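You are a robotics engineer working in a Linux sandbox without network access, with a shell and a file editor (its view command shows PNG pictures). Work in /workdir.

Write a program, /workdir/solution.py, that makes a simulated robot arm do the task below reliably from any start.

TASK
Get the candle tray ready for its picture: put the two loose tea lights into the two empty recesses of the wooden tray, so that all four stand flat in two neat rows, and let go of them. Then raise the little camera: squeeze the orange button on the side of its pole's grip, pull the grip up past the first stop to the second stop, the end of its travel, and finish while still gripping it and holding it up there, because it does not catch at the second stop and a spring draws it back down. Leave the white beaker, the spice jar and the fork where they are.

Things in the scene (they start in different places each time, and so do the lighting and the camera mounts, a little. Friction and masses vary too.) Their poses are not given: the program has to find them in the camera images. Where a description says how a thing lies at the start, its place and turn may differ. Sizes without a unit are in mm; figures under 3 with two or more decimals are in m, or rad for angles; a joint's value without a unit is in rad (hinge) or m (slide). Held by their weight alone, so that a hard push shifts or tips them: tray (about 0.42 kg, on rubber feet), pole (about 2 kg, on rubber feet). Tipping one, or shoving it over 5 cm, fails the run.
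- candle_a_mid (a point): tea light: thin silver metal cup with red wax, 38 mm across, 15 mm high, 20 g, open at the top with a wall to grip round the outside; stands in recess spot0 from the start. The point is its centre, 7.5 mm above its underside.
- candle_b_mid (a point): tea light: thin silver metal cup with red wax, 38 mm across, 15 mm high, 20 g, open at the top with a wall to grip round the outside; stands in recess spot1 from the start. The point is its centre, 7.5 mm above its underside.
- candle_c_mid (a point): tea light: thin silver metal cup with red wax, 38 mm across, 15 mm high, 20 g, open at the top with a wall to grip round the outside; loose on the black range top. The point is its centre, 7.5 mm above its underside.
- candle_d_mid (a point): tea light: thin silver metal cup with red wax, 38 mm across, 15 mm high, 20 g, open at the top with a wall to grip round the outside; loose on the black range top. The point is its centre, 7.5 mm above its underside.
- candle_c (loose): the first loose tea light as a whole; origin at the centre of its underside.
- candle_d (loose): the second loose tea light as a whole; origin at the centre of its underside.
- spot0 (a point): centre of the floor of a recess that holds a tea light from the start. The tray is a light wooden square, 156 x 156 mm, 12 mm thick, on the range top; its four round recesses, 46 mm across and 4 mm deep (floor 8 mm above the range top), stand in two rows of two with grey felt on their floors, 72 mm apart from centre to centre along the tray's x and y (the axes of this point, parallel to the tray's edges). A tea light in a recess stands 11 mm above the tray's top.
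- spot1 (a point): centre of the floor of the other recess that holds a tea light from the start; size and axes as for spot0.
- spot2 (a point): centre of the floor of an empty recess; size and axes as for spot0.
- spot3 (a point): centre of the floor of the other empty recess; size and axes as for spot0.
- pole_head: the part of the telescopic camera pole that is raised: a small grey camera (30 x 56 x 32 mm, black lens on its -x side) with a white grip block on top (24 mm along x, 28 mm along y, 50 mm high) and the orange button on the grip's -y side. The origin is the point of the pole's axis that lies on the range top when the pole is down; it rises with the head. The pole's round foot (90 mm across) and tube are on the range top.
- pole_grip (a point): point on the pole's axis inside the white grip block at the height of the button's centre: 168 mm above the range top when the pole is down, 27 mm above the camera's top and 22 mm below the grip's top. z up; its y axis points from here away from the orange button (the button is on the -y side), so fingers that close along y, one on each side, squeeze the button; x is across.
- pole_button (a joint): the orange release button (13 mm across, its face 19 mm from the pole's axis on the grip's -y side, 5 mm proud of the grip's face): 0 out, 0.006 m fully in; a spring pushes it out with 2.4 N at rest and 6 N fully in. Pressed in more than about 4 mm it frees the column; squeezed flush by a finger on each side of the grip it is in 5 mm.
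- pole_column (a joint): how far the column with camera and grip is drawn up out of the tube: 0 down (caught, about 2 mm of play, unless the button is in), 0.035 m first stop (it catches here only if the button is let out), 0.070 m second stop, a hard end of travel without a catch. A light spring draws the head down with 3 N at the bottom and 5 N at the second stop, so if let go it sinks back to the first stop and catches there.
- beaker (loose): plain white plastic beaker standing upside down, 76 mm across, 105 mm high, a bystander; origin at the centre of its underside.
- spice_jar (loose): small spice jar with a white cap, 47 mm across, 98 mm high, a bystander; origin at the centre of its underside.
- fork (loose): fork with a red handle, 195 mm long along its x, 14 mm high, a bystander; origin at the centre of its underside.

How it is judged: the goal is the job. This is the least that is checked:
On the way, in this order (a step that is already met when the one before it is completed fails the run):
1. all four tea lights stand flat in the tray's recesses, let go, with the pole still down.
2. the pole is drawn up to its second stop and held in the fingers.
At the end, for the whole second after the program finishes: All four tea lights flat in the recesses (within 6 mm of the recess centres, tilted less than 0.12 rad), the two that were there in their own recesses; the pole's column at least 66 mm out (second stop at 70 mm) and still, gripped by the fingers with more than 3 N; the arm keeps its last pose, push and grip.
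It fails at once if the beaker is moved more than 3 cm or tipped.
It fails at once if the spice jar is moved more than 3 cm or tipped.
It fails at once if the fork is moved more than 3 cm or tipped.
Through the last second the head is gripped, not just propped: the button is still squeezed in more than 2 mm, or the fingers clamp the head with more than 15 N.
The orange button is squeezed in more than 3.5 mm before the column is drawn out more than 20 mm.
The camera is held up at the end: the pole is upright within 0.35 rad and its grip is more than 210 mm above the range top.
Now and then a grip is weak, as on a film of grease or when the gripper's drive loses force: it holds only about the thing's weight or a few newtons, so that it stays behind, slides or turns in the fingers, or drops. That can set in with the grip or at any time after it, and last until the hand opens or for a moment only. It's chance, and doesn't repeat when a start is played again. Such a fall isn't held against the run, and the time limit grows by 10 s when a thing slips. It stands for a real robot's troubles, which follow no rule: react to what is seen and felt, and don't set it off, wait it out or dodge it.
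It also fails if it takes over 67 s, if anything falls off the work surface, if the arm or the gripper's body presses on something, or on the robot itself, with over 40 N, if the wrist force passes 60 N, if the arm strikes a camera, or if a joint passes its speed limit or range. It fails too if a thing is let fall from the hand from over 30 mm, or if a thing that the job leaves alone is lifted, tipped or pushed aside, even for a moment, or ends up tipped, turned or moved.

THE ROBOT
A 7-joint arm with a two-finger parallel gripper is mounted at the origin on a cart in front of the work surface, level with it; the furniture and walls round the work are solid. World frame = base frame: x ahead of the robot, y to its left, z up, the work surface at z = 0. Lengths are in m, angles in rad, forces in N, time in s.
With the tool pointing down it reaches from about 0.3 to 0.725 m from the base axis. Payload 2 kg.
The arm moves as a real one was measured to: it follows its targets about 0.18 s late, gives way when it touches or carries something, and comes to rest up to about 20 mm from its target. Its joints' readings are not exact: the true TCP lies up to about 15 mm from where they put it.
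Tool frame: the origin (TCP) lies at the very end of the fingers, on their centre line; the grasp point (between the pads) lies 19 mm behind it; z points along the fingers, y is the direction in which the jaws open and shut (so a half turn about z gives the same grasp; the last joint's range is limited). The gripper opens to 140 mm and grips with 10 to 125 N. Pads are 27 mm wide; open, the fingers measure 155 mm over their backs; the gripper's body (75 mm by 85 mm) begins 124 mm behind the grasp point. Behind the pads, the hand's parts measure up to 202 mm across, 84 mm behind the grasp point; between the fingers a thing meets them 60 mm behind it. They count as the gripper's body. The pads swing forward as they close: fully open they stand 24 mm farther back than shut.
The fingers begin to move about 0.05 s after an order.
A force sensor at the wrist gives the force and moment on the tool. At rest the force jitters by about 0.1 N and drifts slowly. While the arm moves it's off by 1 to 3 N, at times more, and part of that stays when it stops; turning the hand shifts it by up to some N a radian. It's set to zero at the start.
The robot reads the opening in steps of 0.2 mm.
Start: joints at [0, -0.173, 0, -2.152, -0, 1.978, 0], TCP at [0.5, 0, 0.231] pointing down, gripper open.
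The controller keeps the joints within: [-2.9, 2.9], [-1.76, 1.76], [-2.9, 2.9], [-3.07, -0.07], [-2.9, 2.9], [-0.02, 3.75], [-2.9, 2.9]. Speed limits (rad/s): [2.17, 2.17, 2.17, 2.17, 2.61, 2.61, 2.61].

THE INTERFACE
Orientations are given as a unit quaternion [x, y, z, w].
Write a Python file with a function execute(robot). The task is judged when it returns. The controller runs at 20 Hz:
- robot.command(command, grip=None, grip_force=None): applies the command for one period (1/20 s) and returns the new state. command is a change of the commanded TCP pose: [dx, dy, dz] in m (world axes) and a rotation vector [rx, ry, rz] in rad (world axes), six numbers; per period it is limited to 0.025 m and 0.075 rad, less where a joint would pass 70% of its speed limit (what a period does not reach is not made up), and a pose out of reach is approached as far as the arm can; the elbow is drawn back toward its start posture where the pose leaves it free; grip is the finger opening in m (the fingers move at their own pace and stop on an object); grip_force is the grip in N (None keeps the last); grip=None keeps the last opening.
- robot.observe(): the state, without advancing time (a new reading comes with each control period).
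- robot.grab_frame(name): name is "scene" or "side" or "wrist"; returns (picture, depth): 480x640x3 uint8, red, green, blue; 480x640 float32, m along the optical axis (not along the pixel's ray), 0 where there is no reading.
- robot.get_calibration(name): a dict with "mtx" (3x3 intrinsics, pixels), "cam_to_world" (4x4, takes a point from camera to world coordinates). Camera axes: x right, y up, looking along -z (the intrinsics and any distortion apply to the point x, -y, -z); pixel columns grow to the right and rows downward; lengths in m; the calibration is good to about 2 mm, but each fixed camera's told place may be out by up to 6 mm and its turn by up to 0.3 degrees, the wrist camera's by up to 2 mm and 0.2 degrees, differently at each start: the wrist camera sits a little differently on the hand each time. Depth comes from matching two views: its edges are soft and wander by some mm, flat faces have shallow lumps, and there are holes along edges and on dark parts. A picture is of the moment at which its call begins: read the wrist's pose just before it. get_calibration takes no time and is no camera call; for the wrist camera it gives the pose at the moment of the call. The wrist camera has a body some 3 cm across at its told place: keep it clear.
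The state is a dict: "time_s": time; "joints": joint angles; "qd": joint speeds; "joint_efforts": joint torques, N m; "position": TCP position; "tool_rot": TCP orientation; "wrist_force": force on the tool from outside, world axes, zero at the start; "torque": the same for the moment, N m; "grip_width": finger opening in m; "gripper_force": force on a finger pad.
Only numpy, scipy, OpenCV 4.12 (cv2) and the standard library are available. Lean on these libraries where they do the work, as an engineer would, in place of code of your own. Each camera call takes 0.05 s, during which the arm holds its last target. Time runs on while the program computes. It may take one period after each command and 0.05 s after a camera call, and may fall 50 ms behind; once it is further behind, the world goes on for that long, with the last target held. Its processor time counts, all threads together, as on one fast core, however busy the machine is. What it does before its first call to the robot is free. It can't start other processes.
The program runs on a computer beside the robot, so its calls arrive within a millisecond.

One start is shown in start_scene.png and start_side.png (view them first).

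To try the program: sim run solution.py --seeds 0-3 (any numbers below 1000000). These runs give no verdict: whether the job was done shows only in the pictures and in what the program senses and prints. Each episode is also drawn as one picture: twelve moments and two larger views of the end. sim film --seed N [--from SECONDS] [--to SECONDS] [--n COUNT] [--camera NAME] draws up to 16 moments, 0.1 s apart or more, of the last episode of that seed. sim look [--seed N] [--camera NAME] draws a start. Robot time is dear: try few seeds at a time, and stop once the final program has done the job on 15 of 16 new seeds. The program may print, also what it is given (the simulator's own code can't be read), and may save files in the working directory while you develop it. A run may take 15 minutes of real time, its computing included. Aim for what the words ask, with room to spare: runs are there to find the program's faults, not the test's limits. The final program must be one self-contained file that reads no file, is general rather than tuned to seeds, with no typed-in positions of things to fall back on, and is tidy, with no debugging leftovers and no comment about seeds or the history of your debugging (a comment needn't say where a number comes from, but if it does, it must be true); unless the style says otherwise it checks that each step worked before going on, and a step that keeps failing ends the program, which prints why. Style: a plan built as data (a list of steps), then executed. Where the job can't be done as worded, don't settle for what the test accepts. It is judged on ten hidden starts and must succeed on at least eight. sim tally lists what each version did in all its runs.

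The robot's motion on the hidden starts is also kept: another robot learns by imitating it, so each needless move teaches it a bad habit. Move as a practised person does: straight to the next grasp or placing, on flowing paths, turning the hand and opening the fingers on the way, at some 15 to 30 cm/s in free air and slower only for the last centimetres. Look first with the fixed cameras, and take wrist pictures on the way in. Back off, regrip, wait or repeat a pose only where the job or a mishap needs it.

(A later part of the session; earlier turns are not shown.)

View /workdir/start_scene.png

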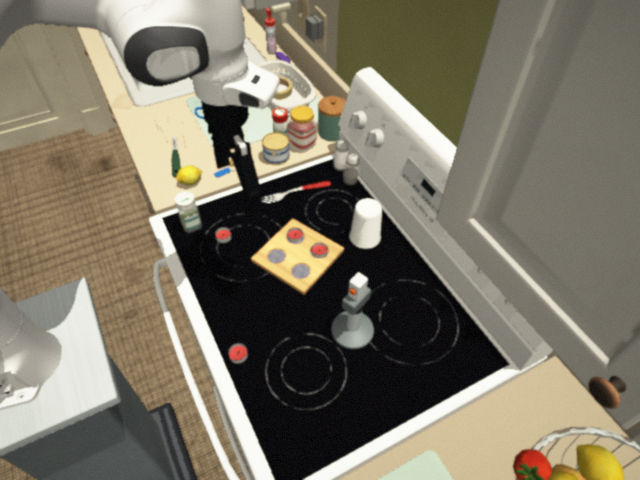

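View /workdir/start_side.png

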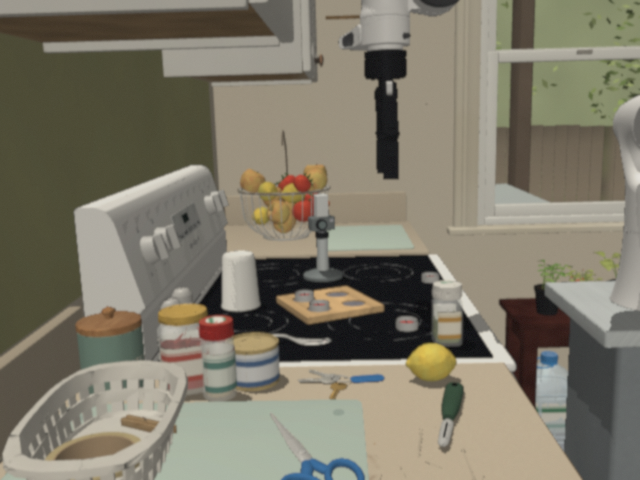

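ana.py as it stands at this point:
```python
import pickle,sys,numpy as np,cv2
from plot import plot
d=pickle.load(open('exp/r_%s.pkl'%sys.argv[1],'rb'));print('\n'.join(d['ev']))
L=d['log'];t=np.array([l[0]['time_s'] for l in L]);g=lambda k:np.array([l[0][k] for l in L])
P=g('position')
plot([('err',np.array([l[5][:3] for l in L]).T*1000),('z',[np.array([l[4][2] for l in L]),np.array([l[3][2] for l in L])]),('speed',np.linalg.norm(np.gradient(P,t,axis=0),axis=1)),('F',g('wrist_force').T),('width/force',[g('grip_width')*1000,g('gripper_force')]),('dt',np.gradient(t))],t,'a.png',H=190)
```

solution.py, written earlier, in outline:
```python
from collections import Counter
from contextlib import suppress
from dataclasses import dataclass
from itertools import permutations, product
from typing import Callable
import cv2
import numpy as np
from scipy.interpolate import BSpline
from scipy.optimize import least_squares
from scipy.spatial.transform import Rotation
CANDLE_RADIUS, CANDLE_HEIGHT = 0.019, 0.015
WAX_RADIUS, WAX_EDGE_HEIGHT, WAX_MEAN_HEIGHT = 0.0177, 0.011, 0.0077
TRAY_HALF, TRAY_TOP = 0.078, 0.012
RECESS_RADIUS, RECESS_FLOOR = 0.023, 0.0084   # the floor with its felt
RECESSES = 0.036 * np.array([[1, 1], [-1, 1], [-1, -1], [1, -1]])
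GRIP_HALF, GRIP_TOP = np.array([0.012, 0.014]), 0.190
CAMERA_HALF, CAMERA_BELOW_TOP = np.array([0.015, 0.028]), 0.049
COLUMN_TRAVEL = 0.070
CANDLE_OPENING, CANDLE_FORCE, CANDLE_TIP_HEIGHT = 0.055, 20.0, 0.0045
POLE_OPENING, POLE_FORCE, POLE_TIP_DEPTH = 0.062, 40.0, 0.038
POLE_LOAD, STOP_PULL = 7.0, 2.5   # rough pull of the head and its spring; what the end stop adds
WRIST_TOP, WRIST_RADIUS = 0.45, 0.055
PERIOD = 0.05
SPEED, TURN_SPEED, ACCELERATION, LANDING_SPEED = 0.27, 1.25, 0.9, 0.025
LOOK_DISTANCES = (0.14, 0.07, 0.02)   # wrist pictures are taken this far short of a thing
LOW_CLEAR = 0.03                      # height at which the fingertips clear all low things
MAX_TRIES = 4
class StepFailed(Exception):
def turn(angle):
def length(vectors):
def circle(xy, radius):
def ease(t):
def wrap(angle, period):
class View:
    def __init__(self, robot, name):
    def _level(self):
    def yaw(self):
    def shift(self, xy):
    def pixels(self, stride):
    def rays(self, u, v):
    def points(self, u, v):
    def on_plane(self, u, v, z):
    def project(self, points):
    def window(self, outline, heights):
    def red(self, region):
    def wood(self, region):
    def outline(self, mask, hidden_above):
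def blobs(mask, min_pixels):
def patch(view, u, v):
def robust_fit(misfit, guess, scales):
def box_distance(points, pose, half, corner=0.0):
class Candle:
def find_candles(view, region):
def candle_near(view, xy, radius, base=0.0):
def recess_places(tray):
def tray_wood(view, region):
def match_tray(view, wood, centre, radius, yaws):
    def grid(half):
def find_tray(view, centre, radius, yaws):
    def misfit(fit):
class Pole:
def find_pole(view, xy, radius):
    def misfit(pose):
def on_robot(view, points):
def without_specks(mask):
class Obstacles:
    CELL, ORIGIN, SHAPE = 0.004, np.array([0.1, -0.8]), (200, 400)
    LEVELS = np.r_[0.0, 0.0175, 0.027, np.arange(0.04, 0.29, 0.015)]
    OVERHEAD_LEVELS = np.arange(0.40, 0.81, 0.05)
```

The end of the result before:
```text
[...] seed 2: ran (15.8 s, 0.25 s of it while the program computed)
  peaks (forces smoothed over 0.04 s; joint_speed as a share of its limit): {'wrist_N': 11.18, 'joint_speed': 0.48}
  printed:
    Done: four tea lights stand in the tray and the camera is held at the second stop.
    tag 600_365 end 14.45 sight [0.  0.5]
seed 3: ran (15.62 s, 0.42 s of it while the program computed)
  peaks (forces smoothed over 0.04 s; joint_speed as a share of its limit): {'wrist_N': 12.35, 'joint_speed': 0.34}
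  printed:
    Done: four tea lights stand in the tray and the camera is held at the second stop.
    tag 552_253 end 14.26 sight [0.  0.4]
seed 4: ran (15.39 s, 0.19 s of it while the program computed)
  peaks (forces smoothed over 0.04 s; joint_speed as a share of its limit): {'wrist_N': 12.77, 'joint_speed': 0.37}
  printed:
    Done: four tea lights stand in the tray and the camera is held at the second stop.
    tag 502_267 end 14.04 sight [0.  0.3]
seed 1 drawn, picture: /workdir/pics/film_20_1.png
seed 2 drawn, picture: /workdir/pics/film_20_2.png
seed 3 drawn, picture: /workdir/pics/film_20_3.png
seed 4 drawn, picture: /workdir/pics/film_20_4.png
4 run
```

```bash
cd /workdir; for t in 600_365 552_253 502_267; do python3 ana.py $t | grep -v "find_tray\|plan_path"; cp a.png a_$t.png; done;  python3 ana.py 511_192; python3 -c "
import cv2,numpy as np
cv2.imwrite('a.png',np.vstack([cv2.imread('a.png')[:950],cv2.imread('a_600_365.png')[:950]]))"
```

View /workdir/a.png

View /workdir/pics/film_20_1.png

```text
0.00 survey 
0.35   find_pole [ 545.7 -367.3] yaw -62.3 top 190.6 (15 ms)
0.35 pick_candle 
0.35 travel [486.3 106.2   4.5   0. ]
1.00   candle_near [486.2 108.3] b-0.0 (10 ms)
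1.25   candle_near [486.4 110.2] b0.1 (10 ms)
1.50   candle_near [486.8 111.8] b-0.0 (13 ms)
2.05   arrived off [-1.2 -0.2  0.1  0.6] at [485.7 111.7   4.6   0.6]
2.35 place_candle 
2.35 travel [ 580.8 -113.4   12.9    0. ]
3.30   candle_near [524.2  19.1] b53.1 (9 ms)
3.55   candle_near [549.5 -40.7] b61.0 (9 ms)
3.90   candle_near [ 575.8 -101.5] b41.3 (12 ms)
4.35   arrived off [0.2 0.4 1.2 0.5] at [ 580.5 -110.8   14.1    0.5]
4.55   candle_near [ 580.8 -110.2] b8.3 (11 ms)
4.55 pick_candle 
4.55 travel [  572.2   159.3     4.8 -1047.1]
5.90   candle_near [573.8 162.5] b-0.1 (6 ms)
6.15   candle_near [574.1 163.5] b-0.0 (12 ms)
6.45   candle_near [575.  164.5] b-0.1 (7 ms)
7.15   arrived off [-0.3 -0.1  0.9 -2.5] at [  574.    164.1     5.4 -1154.4]
7.45 place_candle 
7.45 travel [  556.3  -178.     12.9 -1151.9]
8.75   candle_near [566. -30.] b68.6 (11 ms)
9.05   candle_near [ 558.7 -107. ] b65.1 (11 ms)
9.35   candle_near [ 554.7 -169.2] b43.0 (19 ms)
9.85   arrived off [ 0.4 -0.4  1.4 -2.4] at [  554.5  -180.9    13.2 -1154.3]
10.05   candle_near [ 554.7 -180.3] b8.3 (7 ms)
10.05 grip_pole 
10.05 travel [  545.2  -367.5   152.6 -1087.4]
11.15   find_pole [ 540.7 -364.6] yaw -64.3 top 189.9 (13 ms)
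11.40   find_pole [ 538.7 -365.5] yaw -61.7 top 190.0 (13 ms)
11.70   find_pole [ 538.8 -365.3] yaw -61.8 top 190.0 (24 ms)
12.45   arrived off [-0.3 -0.   1.  -0.7] at [  538.   -365.6   153.1 -1079.4]
12.80 raise_pole 
14.45   find_pole [ 537.5 -366.3] yaw -58.3 top 260.0 (31 ms)
0.00 survey 
0.33   find_pole [ 583.5 -257.8] yaw -53.6 top 188.6 (8 ms)
0.33 pick_candle 
0.38 travel [482.2 137.5   4.6  -0. ]
1.07   candle_near [482.6 139.4] b0.0 (12 ms)
1.35   candle_near [482.5 140.8] b-0.1 (9 ms)
1.65   candle_near [483.2 142.8] b-0.1 (12 ms)
2.25   arrived off [-0.7 -0.3  0.1 -1.1] at [482.6 142.6   4.6  -1.2]
2.55 place_candle 
2.55 travel [509.3 -55.1  12.9  -0. ]
3.35   candle_near [493.5  81.5] b47.0 (11 ms)
3.60   candle_near [499.3  17.6] b57.8 (13 ms)
3.90   candle_near [509.  -39.1] b48.6 (13 ms)
4.50   arrived off [ 0.3 -0.2  0.9 -0.8] at [509.5 -51.5  13.5  -0.8]
4.70   candle_near [509.9 -51.5] b8.4 (9 ms)
4.70 pick_candle 
4.70 travel [ 511.1 -371.6    5.4   -0. ]
5.95   candle_near [ 507.6 -364.9] b-0.0 (10 ms)
6.21   candle_near None (8 ms)
6.51   candle_near [ 505.2 -365.9] b0.1 (10 ms)
7.06   arrived off [-0.3 -0.3  1.2 -3.1] at [ 504.9 -366.5    5.9   -3.1]
7.36 place_candle 
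7.36 travel [ 531.3 -119.8   12.9   -0. ]
8.41   candle_near [ 482.2 -245.3] b56.5 (10 ms)
8.66   candle_near [ 492.6 -179.7] b62.1 (11 ms)
8.96   candle_near [ 518.4 -129.6] b46.4 (12 ms)
9.51   arrived off [-0.3 -0.9  1.   0.9] at [ 528.3 -121.7   13.6    0.9]
9.71   candle_near [ 528.1 -121. ] b8.4 (8 ms)
9.71 grip_pole 
9.71 travel [ 583.2 -258.1  150.6 -935.5]
11.01   find_pole [ 578.4 -252.8] yaw -55.9 top 190.5 (15 ms)
11.26   find_pole [ 578.3 -253.2] yaw -53.6 top 190.6 (14 ms)
11.51   find_pole [ 578.9 -253.2] yaw -55.2 top 190.6 (17 ms)
12.21   arrived off [-0.3  0.9  0.3  3.1] at [ 578.3 -252.5  152.9 -959.6]
12.56 raise_pole 
14.26   find_pole [ 573.7 -257.6] yaw -39.7 top 260.9 (20 ms)
0.00 survey 
0.24   find_pole [ 606.9 -270.7] yaw -58.6 top 190.7 (8 ms)
0.24 pick_candle 
0.24 travel [603.5 104.3   4.5   0. ]
0.94   candle_near [604.4 106.3] b0.1 (11 ms)
1.19   candle_near None (4 ms)
1.49   candle_near [605.6 107.9] b-0.1 (10 ms)
1.99   arrived off [-1.6  0.5  0.4  2.3] at [604.  108.4   4.9   2.4]
2.29 place_candle 
2.29 travel [ 512.9  -76.5   12.9 -209.4]
3.14   candle_near [579.7  41.1] b46.0 (10 ms)
3.39   candle_near [553.  -12.8] b59.5 (13 ms)
3.69   candle_near [521.3 -66.6] b45.5 (11 ms)
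4.19   arrived off [-0.2 -1.4  0.8 -0.8] at [ 511.5  -74.5   13.4 -210.2]
4.39   candle_near [513.5 -74.4] b8.3 (12 ms)
4.39 pick_candle 
4.39 travel [ 441.7 -370.3    4.5 -209.4]
5.54   candle_near [ 440.5 -363.3] b0.2 (13 ms)
5.79   candle_near [ 438.9 -363.6] b0.2 (8 ms)
6.09   candle_near [ 437.6 -363.6] b0.3 (12 ms)
6.64   arrived off [-1.  -0.8  1.4 -3.9] at [ 436.5 -364.7    6.1 -213.3]
6.94 place_candle 
6.94 travel [ 454.1 -114.2   12.9 -209.4]
7.89   candle_near [ 450.4 -263.9] b49.8 (8 ms)
8.19   candle_near [ 451.2 -183.7] b59.7 (12 ms)
8.49   candle_near [ 452.  -124.1] b45.9 (11 ms)
9.19   arrived off [ 0.1 -0.2  1.9  1.2] at [ 452.6 -113.6   15.1 -208.2]
9.39   candle_near [ 453.1 -113.2] b8.4 (16 ms)
9.39 grip_pole 
9.39 travel [  606.7  -270.9   152.7 -1022.9]
10.74   find_pole [ 602.9 -265.6] yaw -54.4 top 190.1 (17 ms)
10.99   find_pole [ 602.  -267.4] yaw -55.5 top 190.2 (13 ms)
11.24   find_pole [ 601.4 -267.5] yaw -53.0 top 190.1 (22 ms)
11.99   arrived off [-0.5  0.6  0.8 -4.3] at [ 600.7 -267.1  152.9 -928.6]
12.34 raise_pole 
14.04   find_pole [ 597.9 -270.8] yaw -36.5 top 260.3 (24 ms)
0.00 survey 
0.15   find_tray [512.7  51.3 470.9] (107 ms)
0.15   find_tray [511.6  33.8 454.7] (28 ms)
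0.27   find_pole [ 552.3 -197.3] yaw -76.7 top 190.9 (15 ms)
0.27 pick_candle 
0.32 travel [441.5 208.1   4.5 314.2]
0.32   plan_path apex 230 len 340 (5 ms)
1.32   candle_near [442.5 211.5] b-0.2 (9 ms)
1.57   candle_near [442.7 213.4] b0.0 (9 ms)
1.82   candle_near [442.9 214.9] b-0.1 (13 ms)
2.37   arrived off [-0.6 -0.6  0.8 -5.4] at [442.3 214.3   5.3 518.2]
2.67 place_candle 
2.67 travel [463.4  50.3  12.9 523.5]
2.67   plan_path apex 67 len 261 (4 ms)
3.42   candle_near [477. 180.] b45.7 (17 ms)
3.42   find_tray [515.4  39.8 466.4] (42 ms)
3.72   candle_near [497.5 110.5] b55.8 (9 ms)
3.72   find_tray [513.9  39.3 464.6] (22 ms)
4.02   candle_near [474.8  63.5] b44.0 (16 ms)
4.02   find_tray [513.5  39.7 466.6] (27 ms)
4.62   arrived off [-0.   0.2  1.7  1.3] at [463.6  55.9  14.7 524.8]
4.82   candle_near [465.2  55.9] b8.3 (15 ms)
4.82 pick_candle 
4.82 travel [ 541.6 -311.6    4.5  523.5]
4.82   plan_path apex 110 len 529 (9 ms)
6.52   candle_near [ 536.9 -305.2] b-0.1 (9 ms)
6.77   candle_near None (8 ms)
7.07   candle_near [ 536.6 -306.8] b0.0 (8 ms)
7.67   arrived off [-1.9 -0.   1.   0.4] at [ 534.3 -306.1    5.6  523.9]
7.97 place_candle 
7.97 travel [497.5  -8.6  12.9 523.5]
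7.97   plan_path apex 102 len 456 (9 ms)
9.42   candle_near [ 430.6 -134.3] b80.7 (12 ms)
9.42   find_tray [509.1  38.2 464. ] (35 ms)
9.72   candle_near [452.  -64.8] b65.2 (9 ms)
9.72   find_tray [510.8  38.9 466.3] (18 ms)
10.02   candle_near [483.7 -19.1] b43.9 (11 ms)
10.02   find_tray [511.9  39.  467.9] (20 ms)
10.52   arrived off [-1.5  0.7  1.5  0.6] at [491.7  -9.1  13.5 524.1]
10.72   candle_near [494.8  -9.1] b8.3 (8 ms)
10.72 grip_pole 
10.72 travel [ 551.2 -197.6  152.9 1803.2]
10.72   plan_path apex 240 len 391 (3 ms)
12.27   find_pole [ 548.3 -190.6] yaw -80.2 top 189.9 (21 ms)
12.52   find_pole [ 547.4 -192. ] yaw -80.3 top 189.8 (15 ms)
12.72   find_pole [ 546.9 -192.4] yaw -81.6 top 189.8 (20 ms)
13.47   arrived off [-2.   1.3  1.1  3.3] at [ 543.9 -191.2  152.9 1721.5]
13.82 raise_pole 
15.52   find_pole [ 548.6 -192.2] yaw -81.4 top 259.9 (12 ms)
```

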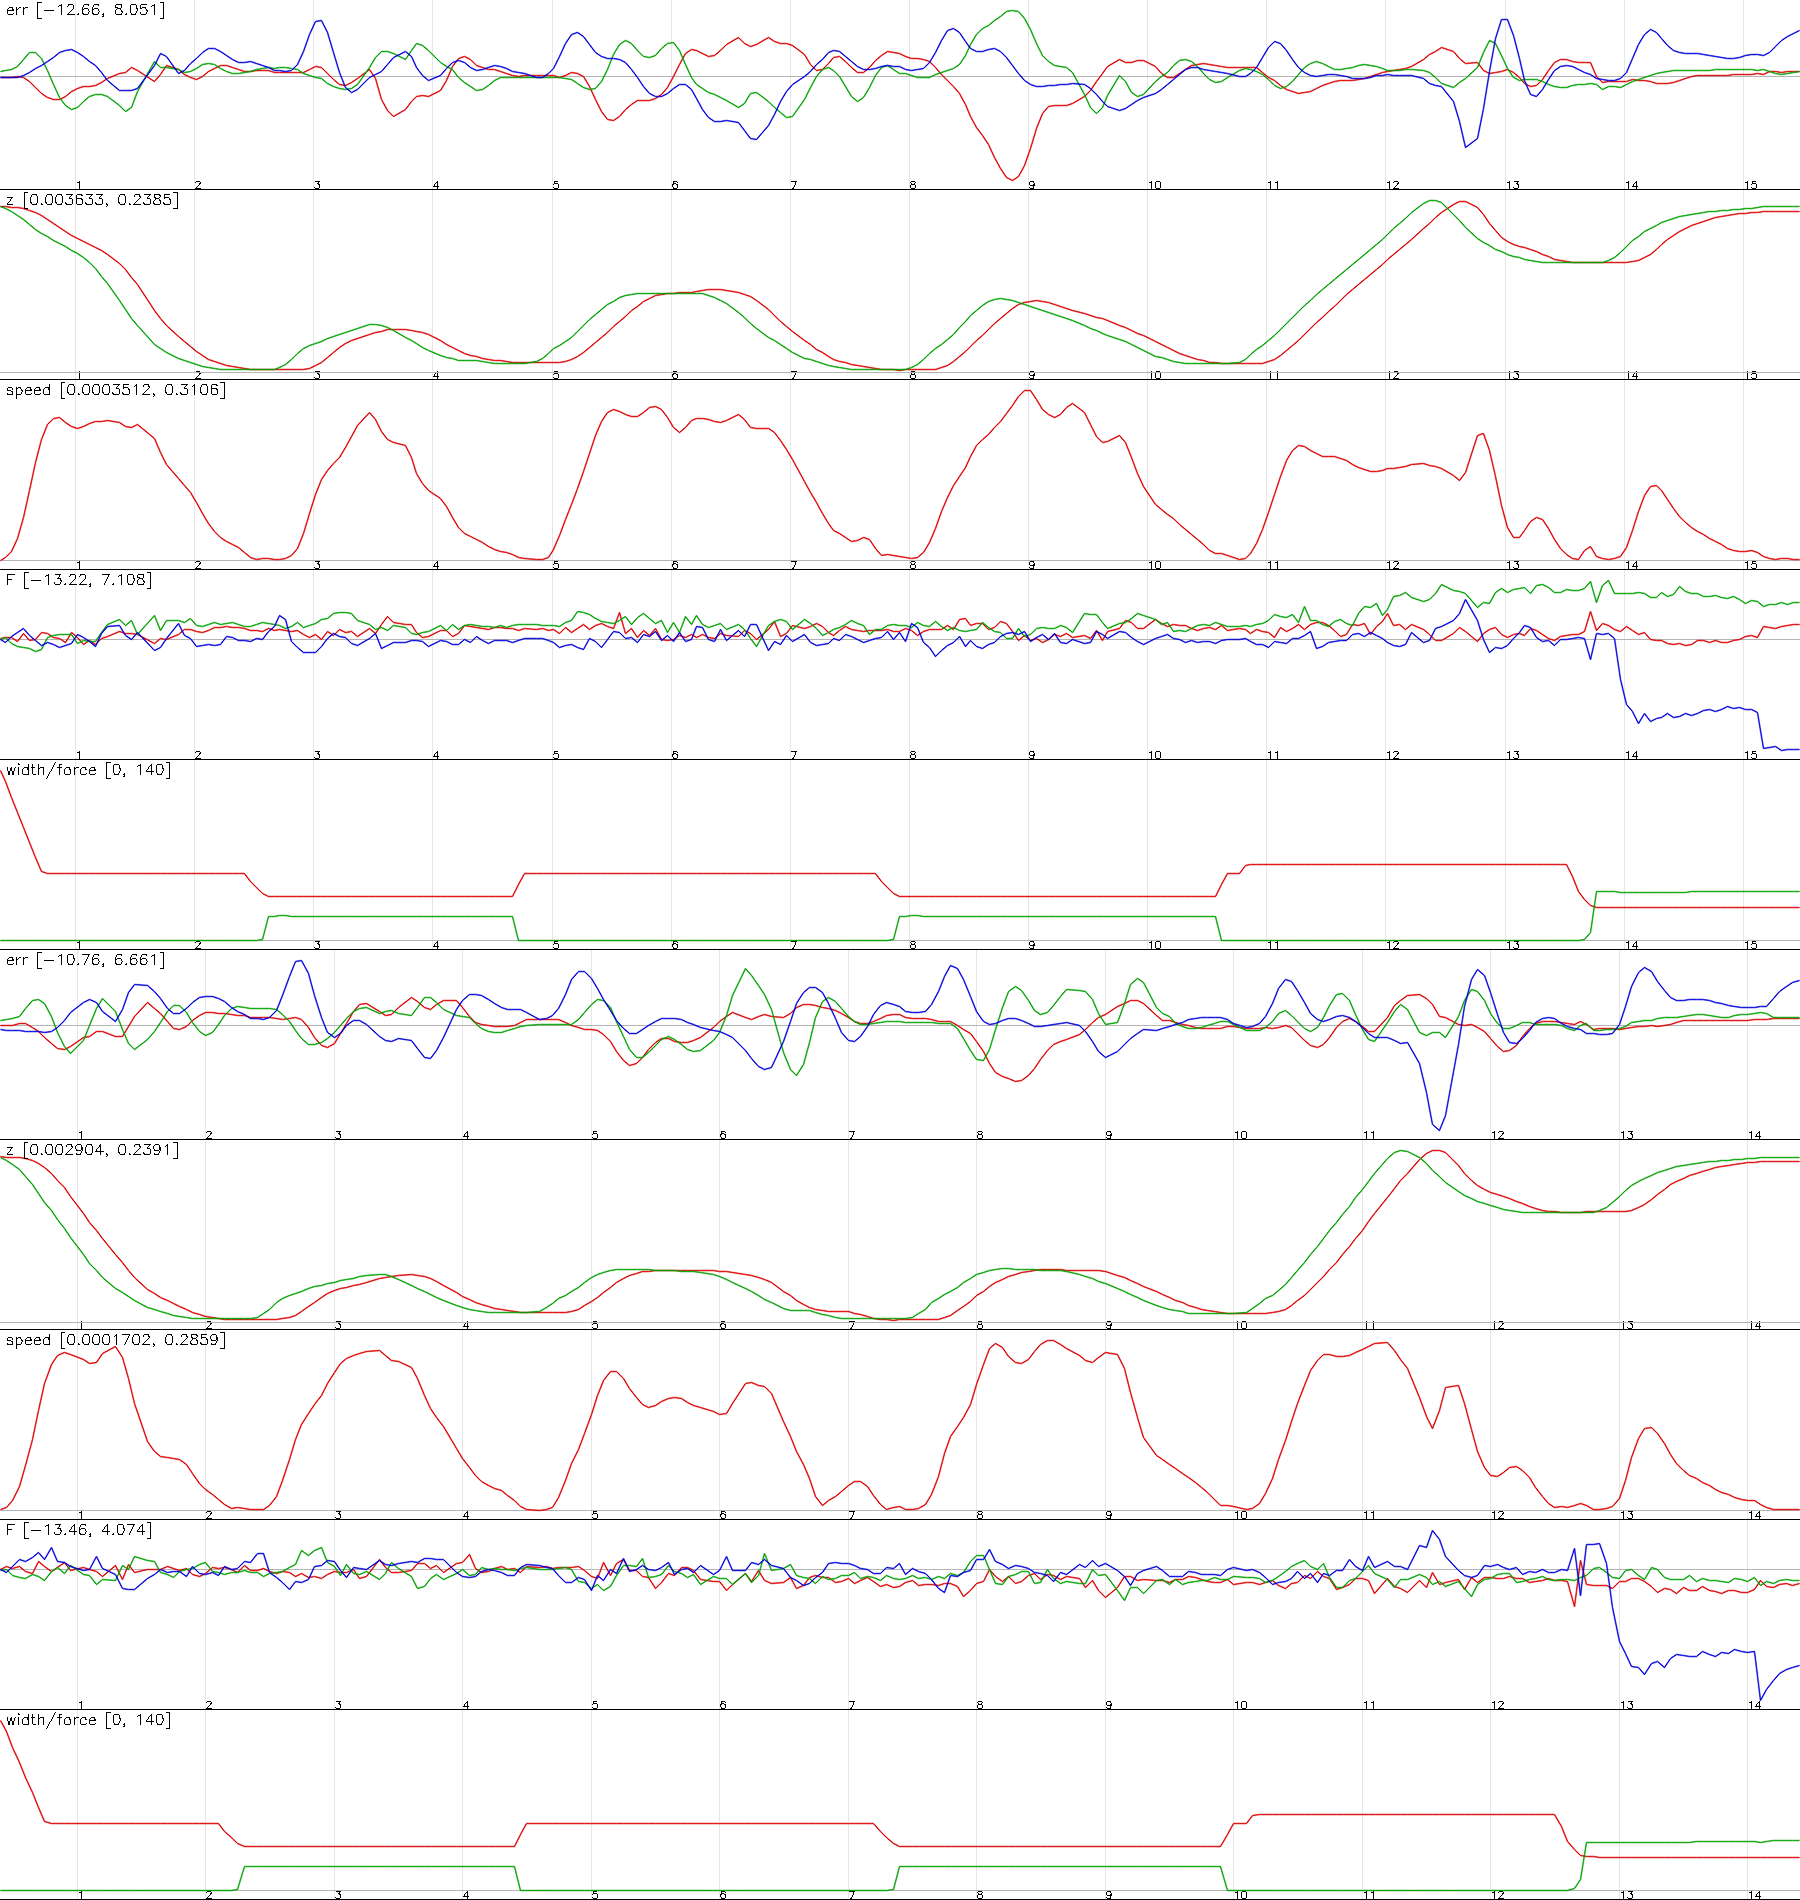

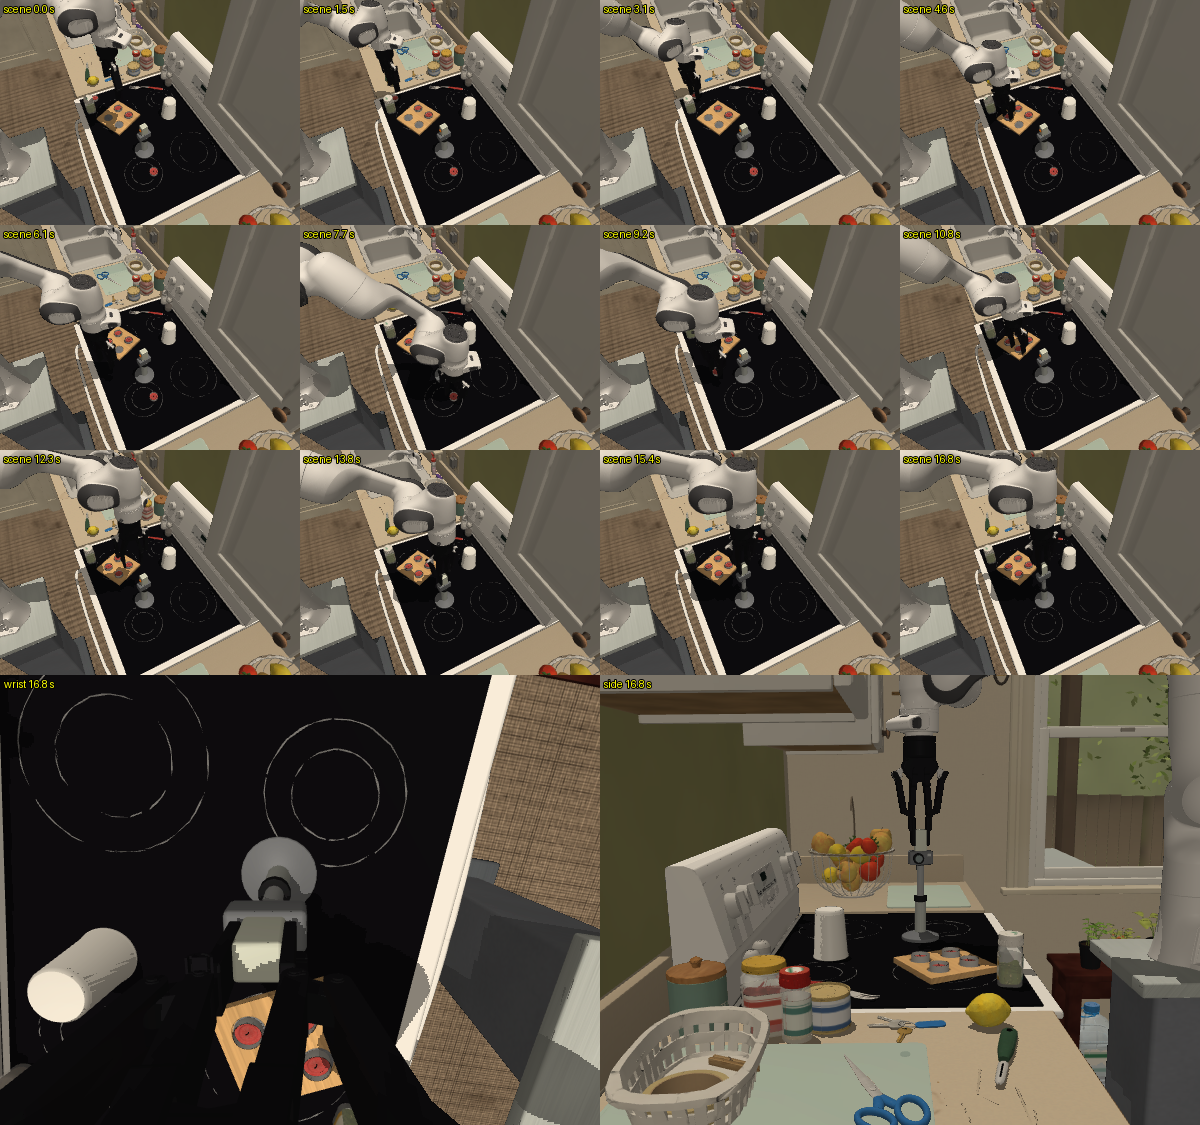

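```bash
cd /workdir; cat > tpole.py <<'E'
import pickle,sys,glob,numpy as np,cv2
from solution import *
class Fake:
    def __init__(s,st,c,f): s.a=st,c,f
    def observe(s): return s.a[0]
    def get_calibration(s,n): return s.a[1]
    def grab_frame(s,n): return s.a[2]
rows=[]
for f in sorted(glob.glob('exp/r_*.pkl')):
    d=pickle.load(open(f,'rb'));xy=d['log'][-1][4][:2];row=[];o=[]
    for n,s,c,fr in d['pics'][-4:]:
        v=View(Fake(s,c,fr),n);p=find_pole(v,xy,.02);im=cv2.resize(v.rgb[...,::-1],None,fx=3,fy=3,interpolation=0);im=cv2.convertScaleAbs(im,alpha=1.5)
        cc=(v.project([*xy,.165 if not p else p.top-.025])*3).astype(int).clip(200,[1720,1240])
        if p:
            o.append('%.1f %.1f y%.1f'%(*p.xy*1000,np.degrees(wrap(p.yaw+1,np.pi)-1)))
            for h,z in ((GRIP_HALF,p.top),(CAMERA_HALF,p.top-.049)):
                q=p.xy+(np.sign(RECESSES)*h)@turn(p.yaw).T;cv2.polylines(im,[((v.project(np.c_[q,[z]*4])+.5)*3).astype(np.int32)],True,(0,255,0))
        else: o.append('None')
        row.append(im[cc[1]-200:cc[1]+200,cc[0]-200:cc[0]+200])
    print(f,o,'hand %.1f'%np.degrees(wrap(d['log'][-1][4][3]+1,np.pi)-1),'tz %.2f'%d['log'][-1][0]['torque'][2]);rows.append(np.hstack(row))
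cv2.imwrite('v.png',np.vstack(rows[:4]))
E
python3 tpole.py
```

View /workdir/v.png

```text
exp/r_502_267.pkl ['602.9 -265.7 y-54.5', '602.0 -267.4 y-55.5', '601.4 -267.5 y-53.0', '597.9 -270.8 y-37.0'] hand -53.2 tz -0.07
exp/r_511_192.pkl ['548.3 -190.6 y-80.2', '547.4 -192.0 y-80.3', '546.9 -192.4 y-81.6', '548.6 -192.2 y-81.4'] hand -81.4 tz 0.01
exp/r_552_253.pkl ['578.4 -252.8 y-55.9', '578.3 -253.2 y-53.6', '578.9 -253.2 y-55.2', '573.7 -257.6 y-39.7'] hand -55.3 tz 0.00
exp/r_580_285.pkl ['None', '561.3 -278.5 y-63.4', '560.3 -280.0 y-61.8', '559.0 -280.1 y-61.7'] hand -61.7 tz -0.13
exp/r_600_365.pkl ['540.7 -364.6 y-64.3', '538.7 -365.6 y-61.8', '538.8 -365.3 y-61.8', '535.8 -367.9 y-47.5'] hand -61.5 tz -0.10
```

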